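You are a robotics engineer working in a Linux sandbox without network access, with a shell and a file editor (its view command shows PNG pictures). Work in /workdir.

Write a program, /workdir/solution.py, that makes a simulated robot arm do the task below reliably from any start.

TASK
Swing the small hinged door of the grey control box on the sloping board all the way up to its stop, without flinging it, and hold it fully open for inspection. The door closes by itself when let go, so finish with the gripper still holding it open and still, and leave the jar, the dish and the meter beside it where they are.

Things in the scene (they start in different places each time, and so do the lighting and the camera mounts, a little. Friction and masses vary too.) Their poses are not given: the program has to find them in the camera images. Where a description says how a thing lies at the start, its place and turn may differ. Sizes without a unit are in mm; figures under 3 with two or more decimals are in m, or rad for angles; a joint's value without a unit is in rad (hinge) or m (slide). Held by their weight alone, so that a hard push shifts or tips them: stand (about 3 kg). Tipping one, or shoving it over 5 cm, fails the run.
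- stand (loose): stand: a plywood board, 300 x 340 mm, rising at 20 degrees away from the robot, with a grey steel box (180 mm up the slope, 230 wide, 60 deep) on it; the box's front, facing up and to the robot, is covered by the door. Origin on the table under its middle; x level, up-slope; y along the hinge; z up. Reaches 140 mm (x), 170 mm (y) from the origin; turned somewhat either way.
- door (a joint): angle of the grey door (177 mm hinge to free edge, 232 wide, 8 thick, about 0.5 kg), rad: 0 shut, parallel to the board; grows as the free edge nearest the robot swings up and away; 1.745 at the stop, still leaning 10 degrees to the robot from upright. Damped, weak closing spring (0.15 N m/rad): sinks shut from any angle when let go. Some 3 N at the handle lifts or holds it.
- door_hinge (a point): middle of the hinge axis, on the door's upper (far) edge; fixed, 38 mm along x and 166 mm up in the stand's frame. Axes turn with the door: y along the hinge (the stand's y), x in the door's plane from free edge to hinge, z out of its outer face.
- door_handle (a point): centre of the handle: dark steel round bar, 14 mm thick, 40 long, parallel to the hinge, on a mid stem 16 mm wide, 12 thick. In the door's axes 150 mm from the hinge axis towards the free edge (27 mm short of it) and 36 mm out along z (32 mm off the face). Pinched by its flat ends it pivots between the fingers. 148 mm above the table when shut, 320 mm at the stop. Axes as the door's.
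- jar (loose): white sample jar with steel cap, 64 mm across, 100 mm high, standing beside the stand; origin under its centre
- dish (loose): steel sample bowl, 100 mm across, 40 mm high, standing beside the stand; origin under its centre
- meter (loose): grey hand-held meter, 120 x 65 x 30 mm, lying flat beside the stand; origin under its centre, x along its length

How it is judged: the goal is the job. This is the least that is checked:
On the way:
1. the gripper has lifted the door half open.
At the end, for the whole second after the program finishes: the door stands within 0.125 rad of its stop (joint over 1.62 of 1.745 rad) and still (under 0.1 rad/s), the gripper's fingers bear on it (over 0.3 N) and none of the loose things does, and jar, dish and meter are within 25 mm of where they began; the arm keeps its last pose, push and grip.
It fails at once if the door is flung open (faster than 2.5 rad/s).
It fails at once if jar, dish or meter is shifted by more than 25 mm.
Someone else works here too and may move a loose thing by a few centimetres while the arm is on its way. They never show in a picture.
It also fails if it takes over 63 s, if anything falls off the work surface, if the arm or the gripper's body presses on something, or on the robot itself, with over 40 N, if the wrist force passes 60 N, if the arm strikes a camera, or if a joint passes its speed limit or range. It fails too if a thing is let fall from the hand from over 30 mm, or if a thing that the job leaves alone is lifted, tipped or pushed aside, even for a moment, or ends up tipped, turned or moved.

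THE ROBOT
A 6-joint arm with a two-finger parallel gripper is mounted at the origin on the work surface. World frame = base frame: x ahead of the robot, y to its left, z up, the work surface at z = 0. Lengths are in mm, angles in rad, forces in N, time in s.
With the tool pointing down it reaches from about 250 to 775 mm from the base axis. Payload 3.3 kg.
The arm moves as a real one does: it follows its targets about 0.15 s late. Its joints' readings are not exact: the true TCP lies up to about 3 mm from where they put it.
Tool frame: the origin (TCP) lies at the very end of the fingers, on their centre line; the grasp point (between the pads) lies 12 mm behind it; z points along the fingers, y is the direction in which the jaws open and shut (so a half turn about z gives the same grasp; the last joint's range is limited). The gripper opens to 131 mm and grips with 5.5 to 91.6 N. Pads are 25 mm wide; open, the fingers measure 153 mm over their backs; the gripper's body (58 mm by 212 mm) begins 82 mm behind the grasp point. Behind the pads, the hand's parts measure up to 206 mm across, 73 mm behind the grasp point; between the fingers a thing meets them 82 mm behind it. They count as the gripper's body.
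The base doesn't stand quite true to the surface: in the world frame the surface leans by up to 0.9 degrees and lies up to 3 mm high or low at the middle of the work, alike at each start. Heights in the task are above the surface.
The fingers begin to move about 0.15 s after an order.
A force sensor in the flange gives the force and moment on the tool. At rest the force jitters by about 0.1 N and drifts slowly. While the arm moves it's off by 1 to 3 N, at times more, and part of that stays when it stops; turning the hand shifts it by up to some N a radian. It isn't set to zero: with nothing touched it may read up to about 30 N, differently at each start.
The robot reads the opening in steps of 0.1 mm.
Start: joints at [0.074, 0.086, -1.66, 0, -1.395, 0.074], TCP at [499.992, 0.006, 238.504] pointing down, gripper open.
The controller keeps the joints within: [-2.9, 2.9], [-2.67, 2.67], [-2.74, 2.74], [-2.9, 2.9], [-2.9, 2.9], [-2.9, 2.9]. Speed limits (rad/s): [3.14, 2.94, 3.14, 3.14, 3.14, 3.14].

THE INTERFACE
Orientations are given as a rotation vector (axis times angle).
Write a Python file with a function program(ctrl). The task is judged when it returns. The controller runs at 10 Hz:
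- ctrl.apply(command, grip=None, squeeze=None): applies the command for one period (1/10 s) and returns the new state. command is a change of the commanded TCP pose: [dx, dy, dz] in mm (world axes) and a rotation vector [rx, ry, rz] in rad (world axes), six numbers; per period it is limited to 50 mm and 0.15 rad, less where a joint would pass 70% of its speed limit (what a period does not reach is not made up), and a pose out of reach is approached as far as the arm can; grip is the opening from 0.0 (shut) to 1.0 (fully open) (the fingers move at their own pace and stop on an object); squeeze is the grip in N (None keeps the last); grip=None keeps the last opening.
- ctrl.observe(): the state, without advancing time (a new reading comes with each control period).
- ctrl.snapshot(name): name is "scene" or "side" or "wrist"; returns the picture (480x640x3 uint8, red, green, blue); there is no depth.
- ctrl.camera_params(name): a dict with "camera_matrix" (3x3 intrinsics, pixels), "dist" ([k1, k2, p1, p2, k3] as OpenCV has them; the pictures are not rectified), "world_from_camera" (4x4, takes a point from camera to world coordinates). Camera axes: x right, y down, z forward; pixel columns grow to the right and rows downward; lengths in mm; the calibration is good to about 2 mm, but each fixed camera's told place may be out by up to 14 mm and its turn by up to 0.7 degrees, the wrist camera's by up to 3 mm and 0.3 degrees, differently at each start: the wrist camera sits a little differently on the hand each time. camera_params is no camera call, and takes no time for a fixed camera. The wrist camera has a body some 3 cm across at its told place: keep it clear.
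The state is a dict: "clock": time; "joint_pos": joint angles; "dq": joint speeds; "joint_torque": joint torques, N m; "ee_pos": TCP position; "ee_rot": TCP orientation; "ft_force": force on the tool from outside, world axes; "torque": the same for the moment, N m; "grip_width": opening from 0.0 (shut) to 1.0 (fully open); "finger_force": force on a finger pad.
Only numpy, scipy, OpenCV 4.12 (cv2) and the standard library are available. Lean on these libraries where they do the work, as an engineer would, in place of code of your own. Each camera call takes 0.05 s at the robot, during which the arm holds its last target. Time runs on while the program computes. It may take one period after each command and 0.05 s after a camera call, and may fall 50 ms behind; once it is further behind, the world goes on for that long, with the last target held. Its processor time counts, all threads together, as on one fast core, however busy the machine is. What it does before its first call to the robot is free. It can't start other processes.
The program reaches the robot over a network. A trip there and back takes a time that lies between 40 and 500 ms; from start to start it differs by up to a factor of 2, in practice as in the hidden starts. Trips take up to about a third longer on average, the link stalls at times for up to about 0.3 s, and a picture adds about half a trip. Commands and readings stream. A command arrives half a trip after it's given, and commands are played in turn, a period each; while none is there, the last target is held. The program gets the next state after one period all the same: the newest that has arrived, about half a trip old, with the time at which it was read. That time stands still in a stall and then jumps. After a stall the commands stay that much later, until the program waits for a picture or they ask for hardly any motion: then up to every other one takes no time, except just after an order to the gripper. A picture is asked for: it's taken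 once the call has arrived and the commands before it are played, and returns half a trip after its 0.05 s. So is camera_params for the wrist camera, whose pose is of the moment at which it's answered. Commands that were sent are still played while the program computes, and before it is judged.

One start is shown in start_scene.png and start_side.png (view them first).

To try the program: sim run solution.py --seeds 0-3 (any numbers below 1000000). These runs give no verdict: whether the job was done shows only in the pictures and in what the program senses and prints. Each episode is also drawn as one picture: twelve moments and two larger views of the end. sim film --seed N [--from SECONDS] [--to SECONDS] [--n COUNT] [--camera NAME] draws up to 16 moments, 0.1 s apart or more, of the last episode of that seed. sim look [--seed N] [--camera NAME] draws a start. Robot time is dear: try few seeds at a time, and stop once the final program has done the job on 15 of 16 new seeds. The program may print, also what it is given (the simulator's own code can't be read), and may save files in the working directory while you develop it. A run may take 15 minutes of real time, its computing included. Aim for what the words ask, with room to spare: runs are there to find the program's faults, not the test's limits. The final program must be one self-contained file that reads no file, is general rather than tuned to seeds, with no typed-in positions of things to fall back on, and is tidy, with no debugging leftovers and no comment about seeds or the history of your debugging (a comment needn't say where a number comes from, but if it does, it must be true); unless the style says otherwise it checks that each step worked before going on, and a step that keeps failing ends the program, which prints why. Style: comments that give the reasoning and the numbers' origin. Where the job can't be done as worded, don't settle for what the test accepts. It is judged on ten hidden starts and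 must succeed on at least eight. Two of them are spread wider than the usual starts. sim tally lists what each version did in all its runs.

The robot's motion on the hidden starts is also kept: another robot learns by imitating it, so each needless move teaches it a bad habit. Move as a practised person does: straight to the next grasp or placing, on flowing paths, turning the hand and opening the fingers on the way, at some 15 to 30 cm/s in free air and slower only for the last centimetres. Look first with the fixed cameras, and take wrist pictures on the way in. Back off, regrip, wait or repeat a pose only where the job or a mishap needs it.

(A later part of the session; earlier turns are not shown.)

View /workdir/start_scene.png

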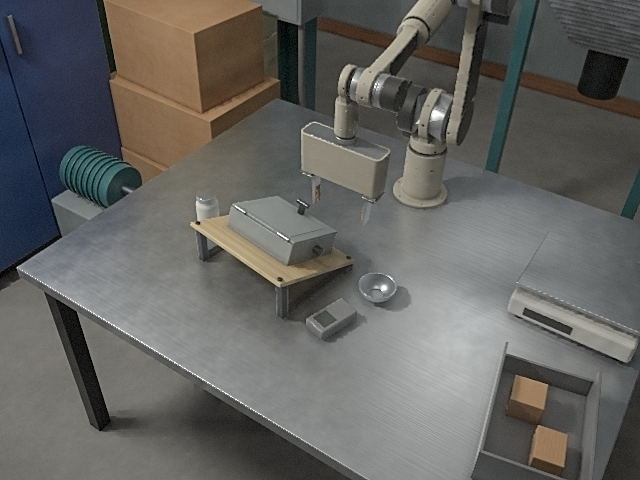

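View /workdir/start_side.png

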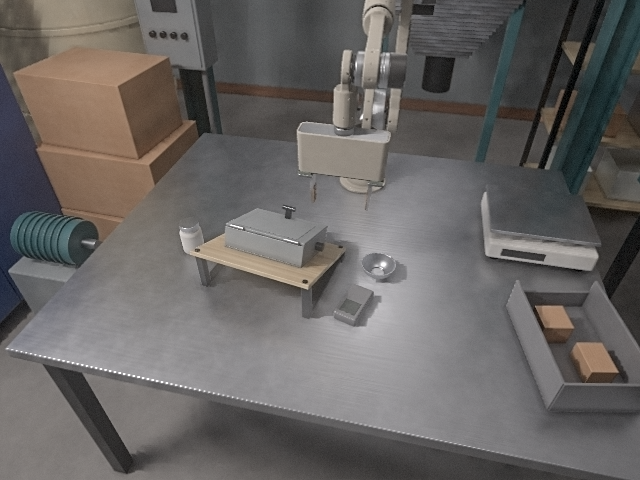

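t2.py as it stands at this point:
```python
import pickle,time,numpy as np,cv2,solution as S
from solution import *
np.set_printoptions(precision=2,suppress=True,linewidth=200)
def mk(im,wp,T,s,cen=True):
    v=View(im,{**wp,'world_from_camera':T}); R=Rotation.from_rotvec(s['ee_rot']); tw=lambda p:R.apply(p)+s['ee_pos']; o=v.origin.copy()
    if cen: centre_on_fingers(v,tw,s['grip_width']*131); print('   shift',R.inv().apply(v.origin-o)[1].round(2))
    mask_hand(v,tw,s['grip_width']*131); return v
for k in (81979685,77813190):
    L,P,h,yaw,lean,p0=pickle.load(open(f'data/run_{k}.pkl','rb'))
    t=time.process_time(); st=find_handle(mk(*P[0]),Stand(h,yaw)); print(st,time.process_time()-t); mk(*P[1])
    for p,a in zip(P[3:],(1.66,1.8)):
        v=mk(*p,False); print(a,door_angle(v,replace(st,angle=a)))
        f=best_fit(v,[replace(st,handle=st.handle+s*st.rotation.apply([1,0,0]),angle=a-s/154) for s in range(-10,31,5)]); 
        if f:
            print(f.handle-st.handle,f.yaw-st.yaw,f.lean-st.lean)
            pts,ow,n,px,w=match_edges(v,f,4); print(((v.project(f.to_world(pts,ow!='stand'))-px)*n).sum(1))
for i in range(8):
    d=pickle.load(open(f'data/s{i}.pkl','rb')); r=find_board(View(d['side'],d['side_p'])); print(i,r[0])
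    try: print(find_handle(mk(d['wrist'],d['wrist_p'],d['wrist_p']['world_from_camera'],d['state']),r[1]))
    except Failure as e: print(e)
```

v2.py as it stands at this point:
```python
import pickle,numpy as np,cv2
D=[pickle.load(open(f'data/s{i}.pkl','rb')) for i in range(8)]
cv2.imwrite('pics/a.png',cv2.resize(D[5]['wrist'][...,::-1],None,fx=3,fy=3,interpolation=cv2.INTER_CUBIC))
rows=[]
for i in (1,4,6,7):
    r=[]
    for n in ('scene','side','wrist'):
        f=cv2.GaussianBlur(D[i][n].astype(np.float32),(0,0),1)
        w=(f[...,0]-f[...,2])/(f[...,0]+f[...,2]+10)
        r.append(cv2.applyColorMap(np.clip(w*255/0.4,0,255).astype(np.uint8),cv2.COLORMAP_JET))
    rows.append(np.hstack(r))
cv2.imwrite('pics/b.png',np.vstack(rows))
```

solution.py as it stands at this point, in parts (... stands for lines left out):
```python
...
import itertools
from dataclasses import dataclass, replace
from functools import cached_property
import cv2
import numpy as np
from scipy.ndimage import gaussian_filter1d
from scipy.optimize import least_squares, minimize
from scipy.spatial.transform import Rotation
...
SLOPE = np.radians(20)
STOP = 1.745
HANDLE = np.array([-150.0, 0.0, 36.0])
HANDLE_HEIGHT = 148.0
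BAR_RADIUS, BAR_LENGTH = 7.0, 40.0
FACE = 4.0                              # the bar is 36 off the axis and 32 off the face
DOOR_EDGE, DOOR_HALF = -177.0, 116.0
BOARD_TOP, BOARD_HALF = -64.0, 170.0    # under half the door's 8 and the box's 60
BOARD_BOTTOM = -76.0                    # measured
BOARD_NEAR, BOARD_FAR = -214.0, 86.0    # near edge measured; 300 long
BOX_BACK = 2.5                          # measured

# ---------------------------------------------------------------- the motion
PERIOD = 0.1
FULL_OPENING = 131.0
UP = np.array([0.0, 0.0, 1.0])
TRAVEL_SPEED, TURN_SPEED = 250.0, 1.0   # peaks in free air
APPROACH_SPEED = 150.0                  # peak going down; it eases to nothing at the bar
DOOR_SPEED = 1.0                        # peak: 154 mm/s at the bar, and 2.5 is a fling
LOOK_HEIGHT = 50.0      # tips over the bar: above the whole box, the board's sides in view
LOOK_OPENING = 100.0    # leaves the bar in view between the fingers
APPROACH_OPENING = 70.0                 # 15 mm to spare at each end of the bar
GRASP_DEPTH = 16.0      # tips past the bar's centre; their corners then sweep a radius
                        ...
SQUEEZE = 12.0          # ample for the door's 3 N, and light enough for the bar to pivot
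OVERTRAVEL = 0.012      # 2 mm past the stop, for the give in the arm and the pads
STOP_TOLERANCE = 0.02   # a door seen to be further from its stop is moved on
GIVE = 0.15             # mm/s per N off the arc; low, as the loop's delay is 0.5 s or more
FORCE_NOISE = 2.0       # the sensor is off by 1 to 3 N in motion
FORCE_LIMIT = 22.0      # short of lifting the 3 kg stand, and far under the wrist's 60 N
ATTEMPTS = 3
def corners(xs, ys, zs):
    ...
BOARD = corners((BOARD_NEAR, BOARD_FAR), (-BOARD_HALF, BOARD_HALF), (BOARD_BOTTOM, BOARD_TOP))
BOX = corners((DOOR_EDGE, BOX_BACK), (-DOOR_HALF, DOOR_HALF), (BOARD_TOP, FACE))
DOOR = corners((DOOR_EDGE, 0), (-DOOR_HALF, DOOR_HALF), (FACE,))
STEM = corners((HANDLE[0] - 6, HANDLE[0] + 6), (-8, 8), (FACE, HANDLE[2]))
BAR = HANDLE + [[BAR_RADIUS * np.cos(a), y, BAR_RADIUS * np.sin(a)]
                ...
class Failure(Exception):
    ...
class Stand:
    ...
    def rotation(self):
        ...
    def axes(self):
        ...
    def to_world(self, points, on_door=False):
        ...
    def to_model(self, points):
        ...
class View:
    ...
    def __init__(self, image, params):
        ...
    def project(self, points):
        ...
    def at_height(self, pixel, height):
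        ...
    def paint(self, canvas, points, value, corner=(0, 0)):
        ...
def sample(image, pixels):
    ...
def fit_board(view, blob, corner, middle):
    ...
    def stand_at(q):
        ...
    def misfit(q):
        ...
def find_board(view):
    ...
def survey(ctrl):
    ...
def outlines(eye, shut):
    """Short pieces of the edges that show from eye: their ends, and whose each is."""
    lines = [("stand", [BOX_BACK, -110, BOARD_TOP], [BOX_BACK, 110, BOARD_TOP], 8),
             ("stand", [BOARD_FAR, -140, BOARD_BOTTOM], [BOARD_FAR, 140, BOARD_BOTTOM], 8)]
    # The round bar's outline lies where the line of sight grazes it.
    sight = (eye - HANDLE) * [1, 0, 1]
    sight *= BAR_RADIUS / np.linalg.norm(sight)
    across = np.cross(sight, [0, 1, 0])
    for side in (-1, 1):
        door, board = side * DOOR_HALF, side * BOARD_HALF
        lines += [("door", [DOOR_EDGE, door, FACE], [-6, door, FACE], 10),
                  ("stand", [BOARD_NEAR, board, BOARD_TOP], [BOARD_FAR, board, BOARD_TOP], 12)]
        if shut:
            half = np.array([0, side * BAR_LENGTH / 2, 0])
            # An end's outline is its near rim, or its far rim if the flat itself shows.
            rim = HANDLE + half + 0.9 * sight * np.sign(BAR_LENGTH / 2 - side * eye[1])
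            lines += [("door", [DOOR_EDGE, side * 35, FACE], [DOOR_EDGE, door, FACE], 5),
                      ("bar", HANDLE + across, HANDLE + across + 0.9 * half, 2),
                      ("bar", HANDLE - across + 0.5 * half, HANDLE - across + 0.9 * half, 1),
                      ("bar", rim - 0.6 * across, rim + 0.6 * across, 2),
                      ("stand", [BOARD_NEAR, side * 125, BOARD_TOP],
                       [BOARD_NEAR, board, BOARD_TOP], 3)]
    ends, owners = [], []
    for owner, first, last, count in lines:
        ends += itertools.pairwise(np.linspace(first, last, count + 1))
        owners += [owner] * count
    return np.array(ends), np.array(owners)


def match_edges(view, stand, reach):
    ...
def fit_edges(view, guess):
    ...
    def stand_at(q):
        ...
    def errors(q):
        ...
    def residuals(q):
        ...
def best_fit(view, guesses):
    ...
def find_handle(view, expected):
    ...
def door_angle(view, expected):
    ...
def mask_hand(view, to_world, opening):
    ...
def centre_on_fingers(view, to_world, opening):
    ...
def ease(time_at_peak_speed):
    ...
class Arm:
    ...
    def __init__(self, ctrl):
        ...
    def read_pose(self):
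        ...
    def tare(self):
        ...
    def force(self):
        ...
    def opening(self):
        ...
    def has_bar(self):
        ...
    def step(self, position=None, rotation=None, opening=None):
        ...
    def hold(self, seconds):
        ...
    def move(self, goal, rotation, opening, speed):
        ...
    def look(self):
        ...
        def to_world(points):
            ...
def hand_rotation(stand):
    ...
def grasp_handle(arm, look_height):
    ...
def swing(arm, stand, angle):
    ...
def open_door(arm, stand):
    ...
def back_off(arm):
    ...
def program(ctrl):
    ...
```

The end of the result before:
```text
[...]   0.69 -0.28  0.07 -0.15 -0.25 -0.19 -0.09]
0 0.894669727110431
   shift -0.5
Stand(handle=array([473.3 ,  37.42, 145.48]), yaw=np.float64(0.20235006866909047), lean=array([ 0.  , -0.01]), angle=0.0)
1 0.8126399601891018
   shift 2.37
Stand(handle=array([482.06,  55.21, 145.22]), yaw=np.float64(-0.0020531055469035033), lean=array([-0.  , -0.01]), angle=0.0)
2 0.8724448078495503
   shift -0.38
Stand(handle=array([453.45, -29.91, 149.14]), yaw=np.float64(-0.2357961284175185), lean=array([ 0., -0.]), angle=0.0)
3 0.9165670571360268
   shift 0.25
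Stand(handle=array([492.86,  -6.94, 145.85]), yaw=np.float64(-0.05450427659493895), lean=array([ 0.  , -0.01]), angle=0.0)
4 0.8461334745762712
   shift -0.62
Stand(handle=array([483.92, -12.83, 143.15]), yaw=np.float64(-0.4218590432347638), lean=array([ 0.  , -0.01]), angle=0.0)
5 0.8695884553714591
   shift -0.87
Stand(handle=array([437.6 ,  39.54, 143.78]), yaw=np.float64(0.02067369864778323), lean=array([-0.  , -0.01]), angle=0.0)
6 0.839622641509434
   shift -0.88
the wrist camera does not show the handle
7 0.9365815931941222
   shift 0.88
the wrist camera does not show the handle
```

```bash
cd /workdir; cat > t3.py <<'E'
exec(open('t2.py').read().split('for k in')[0])
ims=[]
for k in (81979685,77813190):
    L,P,h,yaw,lean,p0=pickle.load(open(f'data/run_{k}.pkl','rb'))
    st=find_handle(mk(*P[0],False),Stand(h,yaw)); a=1.8; v=mk(*P[4],False)
    f=best_fit(v,[replace(st,handle=st.handle+s*st.rotation.apply([1,0,0]),angle=a-s/154) for s in range(-10,31,5)]) or replace(st,angle=a)
    im=cv2.resize(P[4][0][40:280,:,::-1],None,fx=3,fy=3,interpolation=cv2.INTER_CUBIC)
    e,o=outlines(f.to_model(v.origin),False)
    for p in v.project(f.to_world(e.mean(1),o!='stand')): cv2.circle(im,tuple(np.round((p-[0,40]+.5)*3).astype(int)),2,(0,0,255),-1)
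    for p in v.project(f.to_world(BOARD)): cv2.circle(im,tuple(np.round((p-[0,40]+.5)*3).astype(int)),3,(0,255,0),-1)
    ims.append(im)
cv2.imwrite('pics/a.png',np.vstack(ims))
E
python3 t3.py
```

View /workdir/pics/a.png

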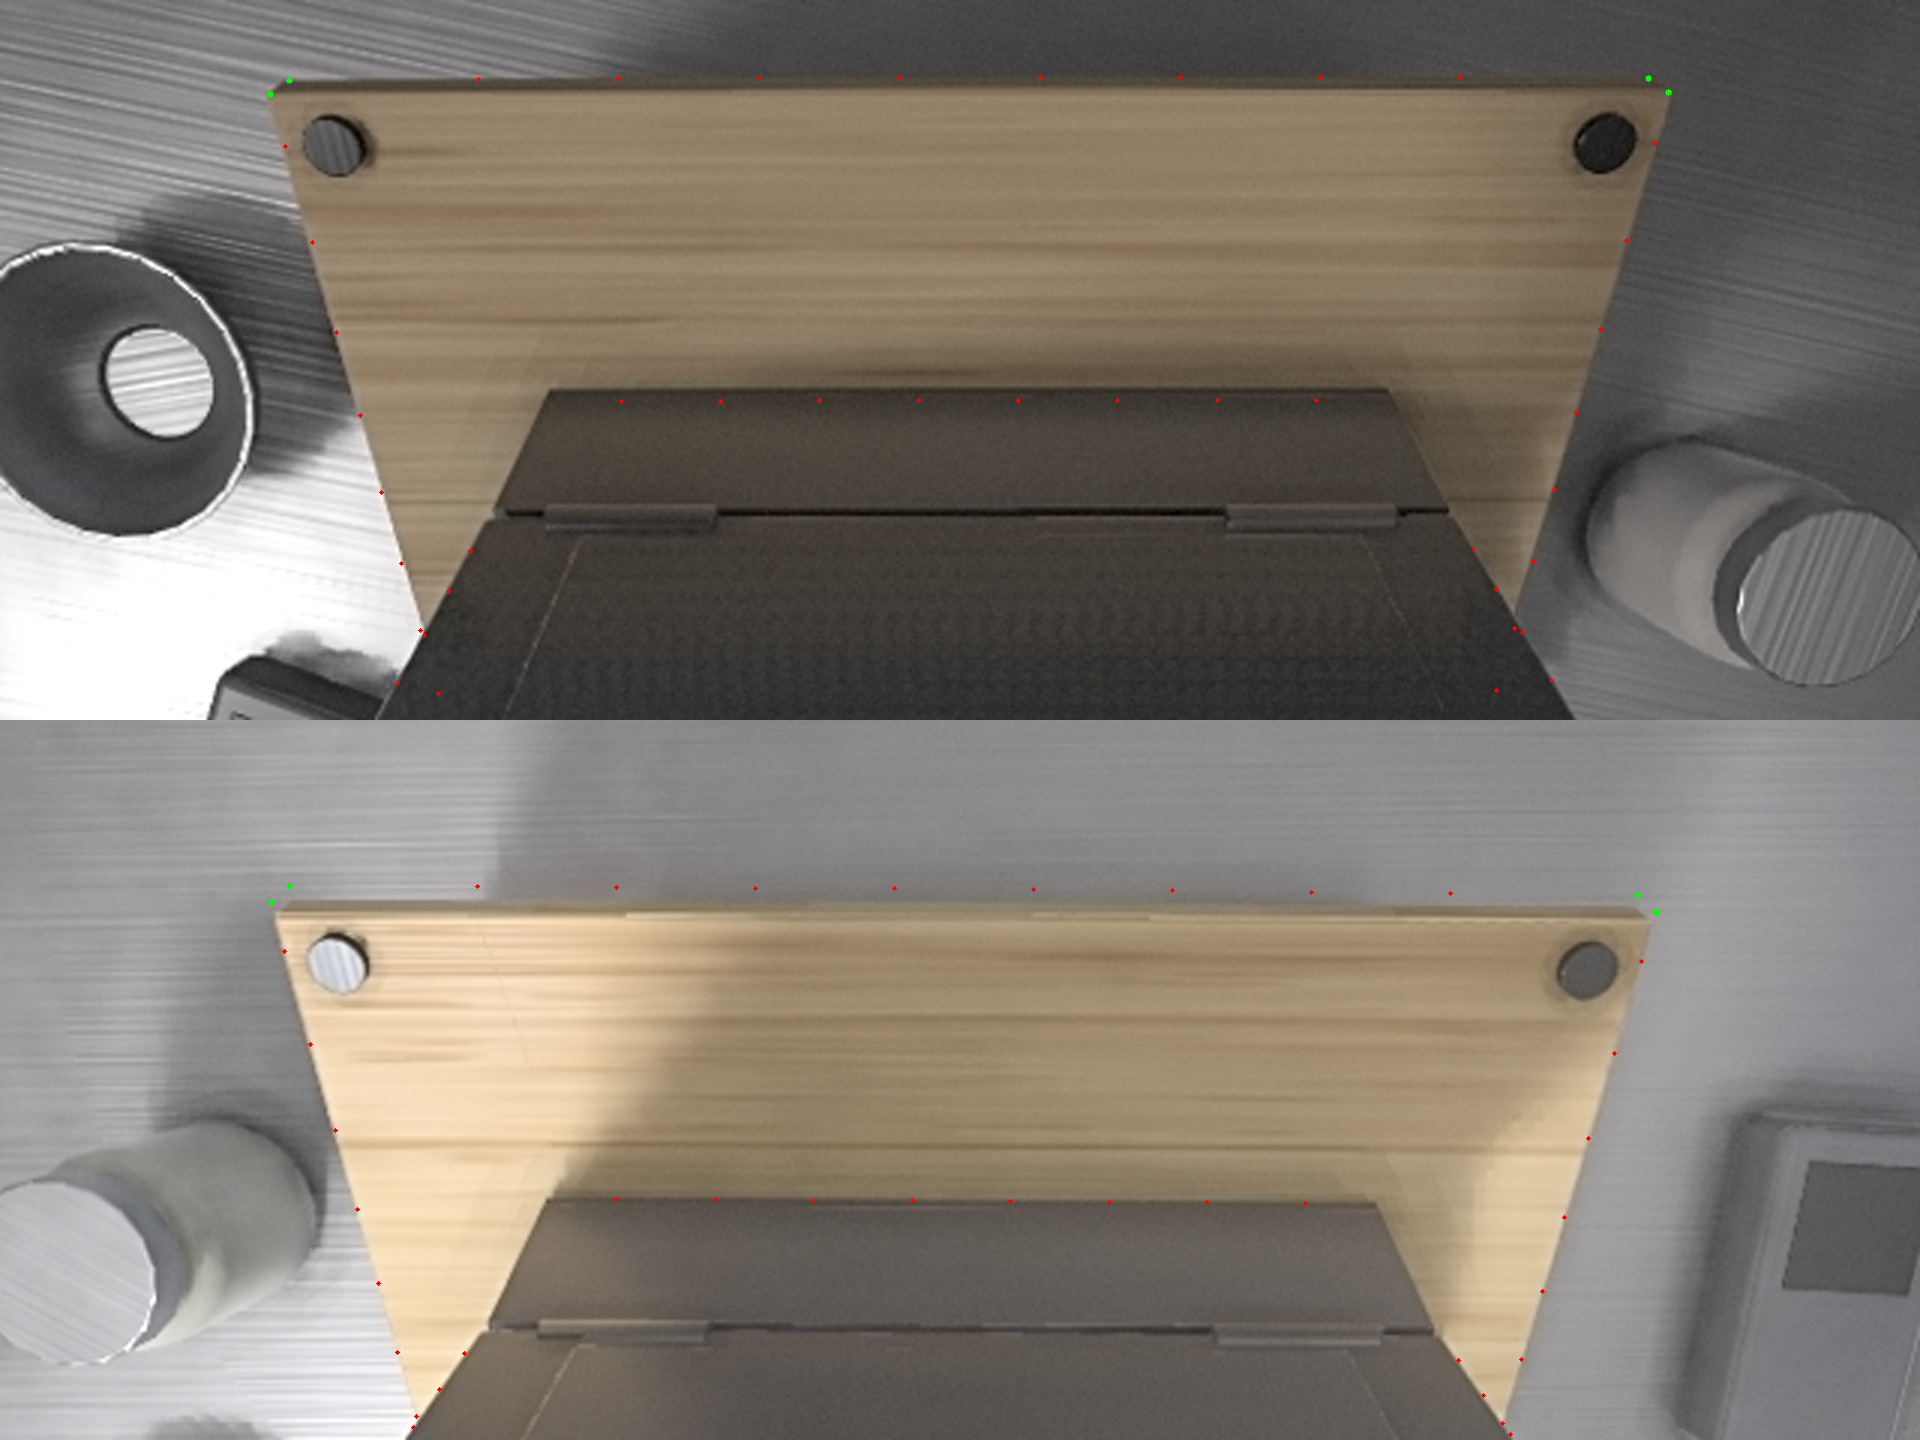

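```bash
cd /workdir; python3 - <<'E'
s=open('solution.py').read()
s=s.replace('''[BOX_BACK, 110, BOARD_TOP], 8),
             ("stand", [BOARD_FAR, -140, BOARD_BOTTOM], [BOARD_FAR, 140, BOARD_BOTTOM], 8)]''','''[BOX_BACK, 110, BOARD_TOP], 8)]''')
s=s.replace('''                       [BOARD_NEAR, board, BOARD_TOP], 3)]
''','''                       [BOARD_NEAR, board, BOARD_TOP], 3)]
        else:
            box = side * BOX_HALF
            lines.append(("stand", [BOX_BACK, box, BOARD_TOP], [BOX_BACK, box, -8], 3))
''')
s=s.replace("BOX_BACK = 2.5                          # measured","BOX_BACK, BOX_HALF = 2.5, 115.0         # back measured")
s=s.replace("BOARD_BOTTOM = -76.0 ","BOARD_BOTTOM = -73.0 ")
open('solution.py','w').write(s)
E
cat > wrap.py <<'E'

import pickle
_program=program
_R={'log':[],'views':[],'fits':[],'fixed':[]}
class _C:
    def __init__(s,c): s.c=c; s.key=None
    def __getattr__(s,n): return getattr(s.c,n)
    def apply(s,cmd,**k):
        st=s.c.apply(cmd,**k); _R['log'].append((cmd,k,st)); return st
    def snapshot(s,n):
        im=s.c.snapshot(n); s.key=s.key or int(im.sum())
        if n!='wrist': _R['fixed'].append((im,s.c.camera_params(n)))
        return im
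_survey,_best=survey,best_fit
def survey(c):
    r=_survey(c); print('rough',r.handle.round(1),round(r.yaw,3)); return r
def best_fit(v,g):
    r=_best(v,g); _R['views'].append({**v.__dict__,'image':v.image.astype(np.uint8)}); _R['fits'].append(r and (r.handle,r.yaw,r.lean,r.angle))
    print('fit  ',r and '%s %.3f lean %s angle %.3f'%(r.handle.round(1),r.yaw,r.lean.round(4),r.angle)); return r
_tare=Arm.tare
def _t(s): _tare(s); _R['f0']=s.force_offset
Arm.tare=_t
def program(ctrl):
    c=_C(ctrl)
    try: _program(c)
    finally:
        print('key',c.key,'end force',(ctrl.observe()['ft_force']-_R['f0']).round(1)); pickle.dump(_R,open('data/r_%d.pkl'%c.key,'wb'))
E
cat > lg2.py <<'E'
import pickle,sys
from solution import *
np.set_printoptions(precision=1,suppress=True,linewidth=200)
for k in sys.argv[1:]:
    R=pickle.load(open(f'data/r_{k}.pkl','rb')); st=Stand(*[f for f in R['fits'] if f and f[3]==0][-1])
    for cmd,kw,s in R['log']:
        m=st.to_model(s['ee_pos']+GRASP_DEPTH*UP); rad=m*[1,0,1]; rr=np.linalg.norm(rad); rad/=rr; tan=np.cross([0,1,0],rad)
        a=np.arctan2(m[2],-m[0])-np.arctan2(36,150); f=(s['ft_force']-R['f0'])@st.axes
        print('%.2f v=%3.0f a=%.3f r=%.1f y=%.1f'%(s['clock'],10*np.linalg.norm(cmd[:3]),a,rr,m[1]),'F',np.array([f@tan,f@rad,f[1]]),'%.1f %.1f'%(s['grip_width']*131,s['finger_force']))
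E
cat solution.py wrap.py > dev.py; sim run dev.py --seeds 0-3
```

```text
seed 0: ran (9.96 s)
  peaks (forces smoothed over 0.04 s; joint_speed as a share of its limit): {'wrist_N': 13.09, 'joint_speed': 0.16}
  printed:
    rough [455.7  33.4 148. ] 0.201
    fit   [474.4  36.9 145.6] 0.207 lean [ 0.0028 -0.0074] angle 0.000
    fit   [474.   35.7 145.3] 0.207 lean [ 0.0052 -0.0108] angle 1.717
    fit   [480.1  37.2 145.5] 0.207 lean [ 0.0051 -0.0103] angle 1.716
    fit   [486.3  38.3 145.5] 0.207 lean [ 0.0044 -0.0109] angle 1.718
    Stopped: the door is held, but goes no further than 1.718 rad.
    key 97660096 end force [-8.3 -2.6 11.6]
seed 1: ran (9.58 s, 0.05 s of it while the program computed)
  peaks (forces smoothed over 0.04 s; joint_speed as a share of its limit): {'wrist_N': 12.28, 'joint_speed': 0.16}
  printed:
    rough [486.4  55.6 148. ] -0.015
    fit   [482.5  54.9 144.3] -0.006 lean [ 0.0033 -0.0098] angle 0.000
    fit   [483.9  56.9 144.4] -0.006 lean [ 0.0033 -0.0134] angle 1.723
    fit   [489.   56.6 144.5] -0.006 lean [ 0.0034 -0.0133] angle 1.724
    fit   [494.2  56.6 144.5] -0.006 lean [ 0.0033 -0.0135] angle 1.724
    Stopped: the door is held, but goes no further than 1.724 rad.
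    key 89796262 end force [-6.4 -0.1  9.9]
seed 2: ran (10.75 s)
  peaks (forces smoothed over 0.04 s; joint_speed as a share of its limit): {'wrist_N': 12.42, 'joint_speed': 0.18}
  printed:
    rough [454.6 -12.2 148. ] -0.234
    fit   [442.  -26.5 143.2] -0.240 lean [-0.0012 -0.0105] angle 0.000
    fit   [442.4 -26.6 143.6] -0.237 lean [-0.0011 -0.0126] angle 1.719
    fit   [447.7 -28.4 143.7] -0.238 lean [-0.0015 -0.0126] angle 1.718
    fit   [453.5 -29.9 143.8] -0.238 lean [-0.0014 -0.0123] angle 1.719
    Stopped: the door is held, but goes no further than 1.719 rad.
    key 92104799 end force [-7.2  1.6  9.1]
seed 3: ran (9.92 s, 0.06 s of it while the program computed)
  peaks (forces smoothed over 0.04 s; joint_speed as a share of its limit): {'wrist_N': 14.61, 'joint_speed': 0.17}
  printed:
    rough [495.2  -5.4 148. ] -0.064
    fit   [493.4  -7.3 145.4] -0.056 lean [ 0.0029 -0.0071] angle 0.000
    fit   [494.3  -7.  146.7] -0.057 lean [ 0.0073 -0.0093] angle 1.713
    fit   [500.9  -7.5 146.9] -0.057 lean [ 0.0074 -0.0093] angle 1.714
    fit   [507.5  -8.  147. ] -0.056 lean [ 0.0073 -0.0087] angle 1.713
    Stopped: the door is held, but goes no further than 1.713 rad.
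    key 98641469 end force [-8.7  0.4 11.4]
seed 0 drawn, picture: /workdir/pics/film_14_0.png
seed 1 drawn, picture: /workdir/pics/film_14_1.png
seed 2 drawn, picture: /workdir/pics/film_14_2.png
seed 3 drawn, picture: /workdir/pics/film_14_3.png
4 run
```

```bash
cd /workdir; python3 lg2.py 98641469 92104799 | awk 'NR%1==0' | cut -c1-90
cat > ba.py <<'E'
import pickle,glob,solution as S
from solution import *
np.set_printoptions(precision=3,suppress=True,linewidth=200)
obs=[]
def mkv(d):
    v=View.__new__(View); v.__dict__.update(d); v.image=v.image.astype(np.float32); return v
for f in sorted(glob.glob('data/r_*.pkl')):
    R=pickle.load(open(f,'rb'))
    for d,ft in list(zip(R['views'],R['fits']))[:2]:
        if ft: obs.append((mkv(d),Stand(*ft)))
exec(open('t2.py').read().split('for k in')[0])
for i in (0,1,3,4,5):
    d=pickle.load(open(f'data/s{i}.pkl','rb')); r=find_board(View(d['side'],d['side_p']))
    v=mk(d['wrist'],d['wrist_p'],d['wrist_p']['world_from_camera'],d['state'],False); obs.append((v,find_handle(v,r[1])))
M=[match_edges(v,s,4) for v,s in obs]
names=['top','back','near','edge','face','doorhalf','boxhalf']
def run(free):
    def res(x):
        p=dict.fromkeys(names,0.); p.update(zip(free,x)); out=[]
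        for (v,s),(pts,ow,n,px,w),q in zip(obs,M,x[len(free):].reshape(-1,7)):
            P=pts.copy(); c=np.isclose
            P[c(pts[:,2],BOARD_TOP),2]+=p['top']; P[c(pts[:,0],BOX_BACK),0]+=p['back']; P[c(pts[:,0],BOARD_NEAR),0]+=p['near']; P[c(pts[:,0],DOOR_EDGE),0]+=p['edge']; P[c(pts[:,2],FACE),2]+=p['face']
            P[:,1]+=np.sign(pts[:,1])*(c(abs(pts[:,1]),DOOR_HALF)*p['doorhalf']+c(abs(pts[:,1]),BOX_HALF)*p['boxhalf'])
            e=w*((v.project(Stand(q[:3],q[3],q[4:6],q[6] if s.angle else 0).to_world(P,ow!='stand'))-px)*n).sum(1)/.5
            out+=[.5*np.sign(e)*np.sqrt(np.log1p(e*e)),(q[4:6]-[.002,-.012])/.01,[0 if s.angle else q[6]]]
        return np.concatenate(out)
    x0=np.r_[np.zeros(len(free)),np.concatenate([np.r_[s.handle,s.yaw,s.lean,s.angle] for v,s in obs])]
    r=least_squares(res,x0,x_scale='jac',max_nfev=12); Q=r.x[len(free):].reshape(-1,7)
    print(dict(zip(free,r.x.round(2).tolist())),round(r.cost,1)); print(' ang',Q[:,6].round(3).tolist(),'\n lean',Q[:,5].round(4).tolist(),'\n z',Q[:,2])
run([]);run(['top','back','near']);run(['top','back','near','edge','face']);run(names)
E
OMP_NUM_THREADS=1 python3 ba.py
```

```text
0.89 v= 15 a=0.670 r=172.5 y=8.0 F [0.5 0.4 0.7] 131.0 0.0
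0.99 v= 53 a=0.670 r=172.5 y=8.0 F [0.6 0.  0.2] 131.0 0.0
1.09 v=121 a=0.670 r=172.5 y=8.0 F [0.9 0.1 0.7] 131.0 0.0
1.18 v=154 a=0.670 r=172.5 y=8.0 F [ 0.5 -0.1  0.6] 125.9 0.0
1.29 v= 79 a=0.655 r=171.0 y=6.7 F [0.9 0.  0.7] 105.5 0.0
1.39 v=  0 a=0.600 r=167.8 y=4.6 F [1.5 0.4 0.6] 100.7 0.0
1.48 v=  0 a=0.541 r=164.7 y=3.3 F [-0.6 -0.4 -0.4] 100.1 0.0
1.95 v=  4 a=0.446 r=159.3 y=2.3 F [ 0.3  0.1 -0.4] 100.0 0.0
2.05 v= 26 a=0.446 r=159.3 y=2.3 F [ 0.1 -0.2 -0.1] 100.0 0.0
2.17 v= 80 a=0.445 r=159.2 y=2.3 F [-0.1 -0.1 -0.2] 100.0 0.0
2.28 v=146 a=0.440 r=159.1 y=2.0 F [0.2 0.5 0.5] 90.6 0.0
2.38 v=189 a=0.425 r=158.6 y=1.6 F [0.6 0.1 0.2] 74.3 0.0
2.48 v=171 a=0.391 r=157.7 y=0.9 F [ 0.3  0.  -0.2] 70.5 0.0
2.57 v= 74 a=0.344 r=155.6 y=0.5 F [1.1 1.1 0.2] 70.1 0.0
2.66 v=  0 a=0.258 r=153.2 y=0.1 F [-0.3 -0.4  0.1] 70.0 0.0
2.78 v=  0 a=0.113 r=153.0 y=-0.6 F [-0.8 -0.2 -0.7] 70.0 0.0
2.88 v=  0 a=0.031 r=154.7 y=-0.9 F [-1.1  0.4 -0.8] 70.0 0.0
2.97 v=  0 a=0.005 r=155.1 y=-0.7 F [-1.8 -0.1  0.6] 69.2 0.0
3.08 v=  0 a=0.003 r=154.1 y=-0.4 F [-0.5  0.   0.7] 48.4 0.0
3.17 v=  0 a=0.003 r=154.0 y=-0.3 F [ 0.4  0.5 -0.3] 39.8 12.0
3.28 v= 11 a=0.003 r=154.0 y=-0.4 F [ 0.3  0.4 -0.9] 39.8 12.0
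3.38 v= 32 a=0.002 r=154.0 y=-0.4 F [ 0.6  0.3 -1.9] 39.8 12.0
3.48 v= 51 a=0.002 r=154.0 y=-0.4 F [ 0.7  1.  -1.7] 39.8 12.0
3.58 v= 68 a=0.003 r=154.0 y=-0.4 F [ 0.9  1.4 -3. ] 39.8 12.0
3.67 v= 84 a=0.003 r=154.0 y=-0.3 F [-3.8  1.2 -3.9] 39.8 12.0
3.77 v= 98 a=0.018 r=154.4 y=-0.2 F [-4.9 -5.6 -0.7] 39.8 12.0
3.86 v=110 a=0.052 r=154.9 y=-0.0 F [-5.6 -3.2 -0.2] 39.8 12.0
3.98 v=121 a=0.114 r=155.1 y=0.0 F [-4.5 -1.5 -0.2] 39.8 12.0
4.03 v=130 a=0.150 r=155.2 y=0.1 F [-4.8  0.1 -0.5] 39.8 12.0
4.17 v=137 a=0.239 r=155.3 y=0.2 F [-5.2  1.7 -1.8] 39.8 12.0
4.28 v=143 a=0.326 r=155.2 y=0.3 F [-5.   5.2 -0.7] 39.8 12.0
4.38 v=147 a=0.408 r=155.1 y=0.4 F [-6.1  5.4 -1.1] 39.8 12.0
4.44 v=149 a=0.460 r=155.0 y=0.4 F [-5.6  3.6 -0.1] 39.8 12.0
4.57 v=150 a=0.591 r=155.0 y=0.6 F [-5.3 -1.2 -0.2] 39.8 12.0
4.67 v=150 a=0.698 r=155.3 y=0.7 F [-5.8 -3.7 -0.3] 39.8 12.0
4.77 v=147 a=0.784 r=155.6 y=0.7 F [-6.1 -5.1  0.6] 39.8 12.0
4.88 v=143 a=0.895 r=156.0 y=0.7 F [-5.7 -7.   0.9] 39.8 12.0
4.98 v=138 a=0.990 r=156.4 y=0.8 F [-6.4 -8.5  1.1] 39.8 12.0
5.07 v=130 a=1.067 r=156.7 y=0.8 F [-3.5 -8.8  0.6] 39.8 12.0
5.17 v=121 a=1.166 r=157.1 y=0.8 F [-5.3 -8.9  0.8] 39.8 12.0
5.25 v=110 a=1.232 r=157.3 y=0.9 F [-4.9 -7.5  0.8] 39.8 12.0
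5.37 v= 98 a=1.332 r=157.6 y=0.9 F [-3.8 -6.4  1.7] 39.8 12.0
5.46 v= 84 a=1.405 r=157.8 y=0.9 F [-4.1 -5.5  1.8] 39.8 12.0
5.58 v= 68 a=1.492 r=157.9 y=0.9 F [-3.7 -5.3  1.6] 39.8 12.0
5.67 v= 51 a=1.559 r=158.1 y=0.8 F [-3.  -3.5  1. ] 39.8 12.0
5.77 v= 32 a=1.613 r=158.2 y=0.8 F [-3.9 -3.7  1.3] 39.8 12.0
5.86 v= 11 a=1.660 r=158.2 y=0.8 F [-3.9 -4.1  0.8] 39.8 12.0
5.93 v=  0 a=1.693 r=158.2 y=0.8 F [-3.2  2.2  2.3] 39.8 12.0
6.07 v=  0 a=1.739 r=158.1 y=0.8 F [-3.2  8.   2.3] 39.8 12.0
6.53 v=  7 a=1.756 r=158.3 y=0.5 F [-8.7  9.6  1.5] 39.8 12.0
6.61 v= 17 a=1.756 r=158.3 y=0.5 F [-8.6  8.9  1.6] 39.8 12.0
6.72 v= 20 a=1.755 r=158.2 y=0.5 F [-8.4  9.   1.6] 39.8 12.0
6.83 v= 17 a=1.756 r=158.2 y=0.5 F [-9.9  8.2  1.2] 39.8 12.0
6.91 v=  7 a=1.761 r=158.3 y=0.5 F [-8.9  7.7  1. ] 39.8 12.0
7.03 v=  0 a=1.774 r=158.5 y=0.4 F [-9.3  7.8 -0. ] 39.8 12.0
7.13 v=  0 a=1.786 r=158.7 y=0.3 F [-8.7  7.8  0. ] 39.8 12.0
7.57 v=  7 a=1.797 r=158.9 y=0.3 F [-9.3  7.9  0.4] 39.8 12.0
7.68 v= 16 a=1.797 r=158.8 y=0.3 F [-9.6  8.6  0.6] 39.8 12.0
7.78 v= 20 a=1.797 r=158.9 y=0.3 F [-9.1  7.8  0.1] 39.8 12.0
7.88 v= 16 a=1.798 r=158.9 y=0.3 F [-9.7  8.  -0.2] 39.8 12.0
7.96 v=  7 a=1.803 r=159.0 y=0.4 F [-9.4  7.9 -0.3] 39.8 12.0
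8.08 v=  0 a=1.817 r=159.3 y=0.4 F [-9.8  8.9  0.2] 39.8 12.0
8.18 v=  0 a=1.828 r=159.5 y=0.3 F [-9.7  9.6 -0.5] 39.8 12.0
1.11 v= 92 a=0.851 r=138.1 y=39.6 F [-0.5 -0.4  0.8] 131.0 0.0
1.16 v=185 a=0.851 r=138.1 y=39.6 F [-0.3 -0.1  0.6] 131.0 0.0
1.32 v=182 a=0.851 r=138.1 y=39.6 F [-0.2 -0.1  0.7] 131.0 0.0
1.42 v=162 a=0.849 r=139.2 y=39.3 F [-0.  -2.7  0.5] 131.0 0.0
1.52 v= 79 a=0.806 r=144.7 y=35.5 F [ 0.6 -1.9  1.5] 114.8 0.0
1.59 v=  0 a=0.757 r=149.5 y=31.0 F [ 0.3 -0.1  1.4] 103.9 0.0
1.68 v=  0 a=0.675 r=155.1 y=24.7 F [-0.8  0.6 -0.3] 100.5 0.0
2.30 v= 16 a=0.481 r=153.2 y=17.4 F [-0.2  0.5  0.3] 100.0 0.0
2.40 v= 42 a=0.476 r=153.2 y=17.3 F [0.3 0.1 0.1] 100.0 0.0
2.50 v= 71 a=0.474 r=153.2 y=17.2 F [-0.9 -0.1  0.2] 100.0 0.0
2.60 v=114 a=0.470 r=153.3 y=16.7 F [-0.  -0.2 -0. ] 99.7 0.0
2.70 v=157 a=0.458 r=153.6 y=15.2 F [ 0.8 -0.  -0.2] 83.8 0.0
2.80 v=174 a=0.436 r=154.3 y=12.2 F [-0.6 -0.   0.6] 71.8 0.0
2.91 v=145 a=0.400 r=154.5 y=8.1 F [-0.8  0.5  0.3] 70.2 0.0
2.98 v= 60 a=0.361 r=154.0 y=5.6 F [ 0.6 -0.3 -0.4] 70.1 0.0
3.11 v=  0 a=0.257 r=152.8 y=2.2 F [0.6 0.2 0.2] 70.0 0.0
3.17 v=  0 a=0.201 r=152.1 y=1.3 F [-0.2  0.   0.3] 70.0 0.0
3.28 v=  0 a=0.088 r=152.9 y=0.2 F [-1.8 -0.3  0.2] 70.0 0.0
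3.40 v=  0 a=0.022 r=154.4 y=-0.1 F [-1.6 -0.   0.3] 70.0 0.0
3.50 v=  0 a=0.009 r=154.1 y=-0.1 F [ 0.  -0.2 -0.6] 60.6 0.0
3.58 v=  0 a=0.008 r=153.7 y=-0.0 F [ 0.1 -0.  -0.6] 42.7 0.0
3.69 v=  0 a=0.007 r=153.7 y=-0.2 F [4.5 2.1 1.6] 39.8 12.0
3.80 v= 11 a=0.007 r=153.7 y=-0.2 F [8.1 2.1 1.5] 39.8 12.0
3.90 v= 32 a=0.007 r=153.7 y=-0.2 F [8.  2.2 1.3] 39.8 12.0
3.99 v= 51 a=0.007 r=153.7 y=-0.2 F [7.8 2.1 1.4] 39.8 12.0
4.11 v= 68 a=0.007 r=153.7 y=-0.2 F [8.2 2.3 1.9] 39.8 12.0
4.17 v= 84 a=0.007 r=153.7 y=-0.2 F [8.1 2.1 1.4] 39.8 12.0
4.26 v= 98 a=0.007 r=153.7 y=-0.2 F [ 5.3 -2.   2.1] 39.8 12.0
4.33 v=110 a=0.013 r=154.0 y=-0.3 F [-4.8 -6.7  2. ] 39.8 12.0
4.49 v=121 a=0.076 r=155.5 y=-0.9 F [-5.4  0.4  5.1] 39.8 12.0
4.59 v=130 a=0.136 r=155.5 y=-0.9 F [-5.8  2.7  3.5] 39.8 12.0
4.70 v=137 a=0.208 r=155.6 y=-0.8 F [-5.3  3.4 -1.9] 39.8 12.0
4.73 v=143 a=0.232 r=155.5 y=-0.8 F [-4.6  2.7 -2.6] 39.8 12.0
4.88 v=147 a=0.350 r=154.4 y=0.2 F [-4.9  1.8 -1.8] 39.8 12.0
4.98 v=150 a=0.435 r=154.2 y=0.4 F [-7.9  2.4 -0.5] 39.8 12.0
5.07 v=150 a=0.511 r=154.1 y=0.4 F [-5.4  3.2 -1.5] 39.8 12.0
5.20 v=150 a=0.613 r=154.2 y=0.5 F [-7.3 -1.8  2.1] 39.8 12.0
5.30 v=147 a=0.701 r=154.5 y=0.5 F [-6.9 -1.8  2.8] 39.8 12.0
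5.41 v=143 a=0.805 r=154.8 y=0.6 F [-6.2 -1.7  3.8] 39.8 12.0
5.51 v=137 a=0.901 r=155.1 y=0.6 F [-7.1 -3.2  2.2] 39.8 12.0
5.59 v=130 a=0.981 r=155.4 y=0.7 F [-6.5 -4.4  3.5] 39.8 12.0
5.70 v=121 a=1.083 r=155.8 y=0.7 F [-4.5 -4.7  3. ] 39.8 12.0
5.80 v=110 a=1.175 r=156.2 y=0.8 F [-5.3 -5.   2.8] 39.8 12.0
5.86 v= 98 a=1.228 r=156.4 y=0.8 F [-5.2 -4.9  2.1] 39.8 12.0
5.97 v= 84 a=1.321 r=156.7 y=0.9 F [-5.6 -4.1  3.6] 39.8 12.0
6.11 v= 68 a=1.435 r=157.1 y=0.9 F [-4.5 -3.5  3.4] 39.8 12.0
6.20 v= 51 a=1.502 r=157.3 y=0.9 F [-3.4 -3.4  3.8] 39.8 12.0
6.31 v= 32 a=1.574 r=157.5 y=1.0 F [-4.  -3.   3.5] 39.8 12.0
6.39 v= 11 a=1.623 r=157.7 y=1.0 F [-4.2 -2.5  4.2] 39.8 12.0
6.49 v=  0 a=1.673 r=157.7 y=1.0 F [-3.6  0.7  3.5] 39.8 12.0
6.58 v=  0 a=1.711 r=157.8 y=1.0 F [-3.1  0.6  4. ] 39.8 12.0
7.12 v=  6 a=1.760 r=157.9 y=1.0 F [-5.5  5.6  4.8] 39.8 12.0
7.28 v= 15 a=1.760 r=157.9 y=1.0 F [-5.5  6.1  4.6] 39.8 12.0
7.36 v= 17 a=1.760 r=157.8 y=0.9 F [-5.8  5.6  4.8] 39.8 12.0
7.45 v= 14 a=1.760 r=157.9 y=1.0 F [-5.6  4.5  3.4] 39.8 12.0
7.58 v=  6 a=1.763 r=157.9 y=0.8 F [-7.2  5.3  2.1] 39.8 12.0
7.67 v=  0 a=1.770 r=158.0 y=0.5 F [-7.5  5.1  1.1] 39.8 12.0
7.78 v=  0 a=1.782 r=158.2 y=0.4 F [-8.5  5.9  0.5] 39.8 12.0
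8.28 v=  6 a=1.794 r=158.4 y=0.4 F [-7.5  6.8  0.2] 39.8 12.0
8.35 v= 15 a=1.794 r=158.4 y=0.3 F [-7.6  7.1  0.1] 39.8 12.0
8.48 v= 18 a=1.794 r=158.4 y=0.4 F [-7.7  6.7 -0.1] 39.8 12.0
8.56 v= 15 a=1.795 r=158.4 y=0.4 F [-7.4  5.9 -0.3] 39.8 12.0
8.68 v=  6 a=1.799 r=158.5 y=0.4 F [-7.9  6.3  0.1] 39.8 12.0
8.79 v=  0 a=1.808 r=158.6 y=0.4 F [-7.6  6.9 -0.5] 39.8 12.0
8.88 v=  0 a=1.817 r=158.8 y=0.3 F [-8.2  7.4  0.3] 39.8 12.0
{} 55.9
 ang [0.0, 1.725, 0.0, 1.72, 0.0, 1.721, 0.0, 1.716, 0.0, 0.0, 0.0, 0.0, 0.0] 
 lean [-0.0129, -0.0144, -0.0151, -0.0126, -0.0156, -0.0136, -0.0104, -0.0113, -0.0156, -0.0131, -0.0153, -0.0152, -0.0137] 
 z [144.09 144.28 142.85 143.56 145.46 144.96 144.98 146.54 144.96 144.77 145.4  142.54 142.84]
{'top': 0.51, 'back': 2.06, 'near': -1.03} 47.5
 ang [0.0, 1.742, 0.0, 1.739, -0.0, 1.742, -0.0, 1.734, -0.0, 0.0, -0.0, 0.0, 0.0] 
 lean [-0.017, -0.0111, -0.0158, -0.0102, -0.0162, -0.0117, -0.0143, -0.0081, -0.0174, -0.0169, -0.016, -0.0096, -0.0168] 
 z [143.57 143.87 142.53 142.98 145.01 144.26 144.72 146.04 144.28 144.45 145.27 141.92 141.56]
{'top': 1.27, 'back': 3.17, 'near': 0.98, 'edge': 1.82, 'face': 0.8} 39.5
 ang [0.0, 1.742, -0.0, 1.74, -0.0, 1.743, 0.0, 1.735, -0.0, -0.0, -0.0, 0.0, 0.0] 
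 lean [-0.0137, -0.0104, -0.0133, -0.0097, -0.0098, -0.0112, -0.0094, -0.0077, -0.0139, -0.0139, -0.0104, -0.0109, -0.0152] 
 z [142.73 142.92 141.72 141.99 143.94 143.28 143.97 145.03 143.41 143.4  144.32 141.24 140.56]
{'top': 1.1, 'back': 2.79, 'near': 0.84, 'edge': 1.84, 'face': 0.82, 'doorhalf': -0.08, 'boxhalf': 0.47} 38.3
 ang [0.0, 1.744, 0.0, 1.74, -0.0, 1.745, -0.0, 1.737, -0.0, 0.0, -0.0, -0.0, 0.0] 
 lean [-0.0136, -0.0119, -0.0132, -0.0109, -0.0098, -0.0124, -0.0094, -0.0091, -0.0139, -0.0138, -0.0104, -0.0106, -0.0145] 
 z [142.92 142.74 141.9  141.94 144.13 143.04 144.15 144.82 143.6  143.58 144.51 141.37 140.99]
```

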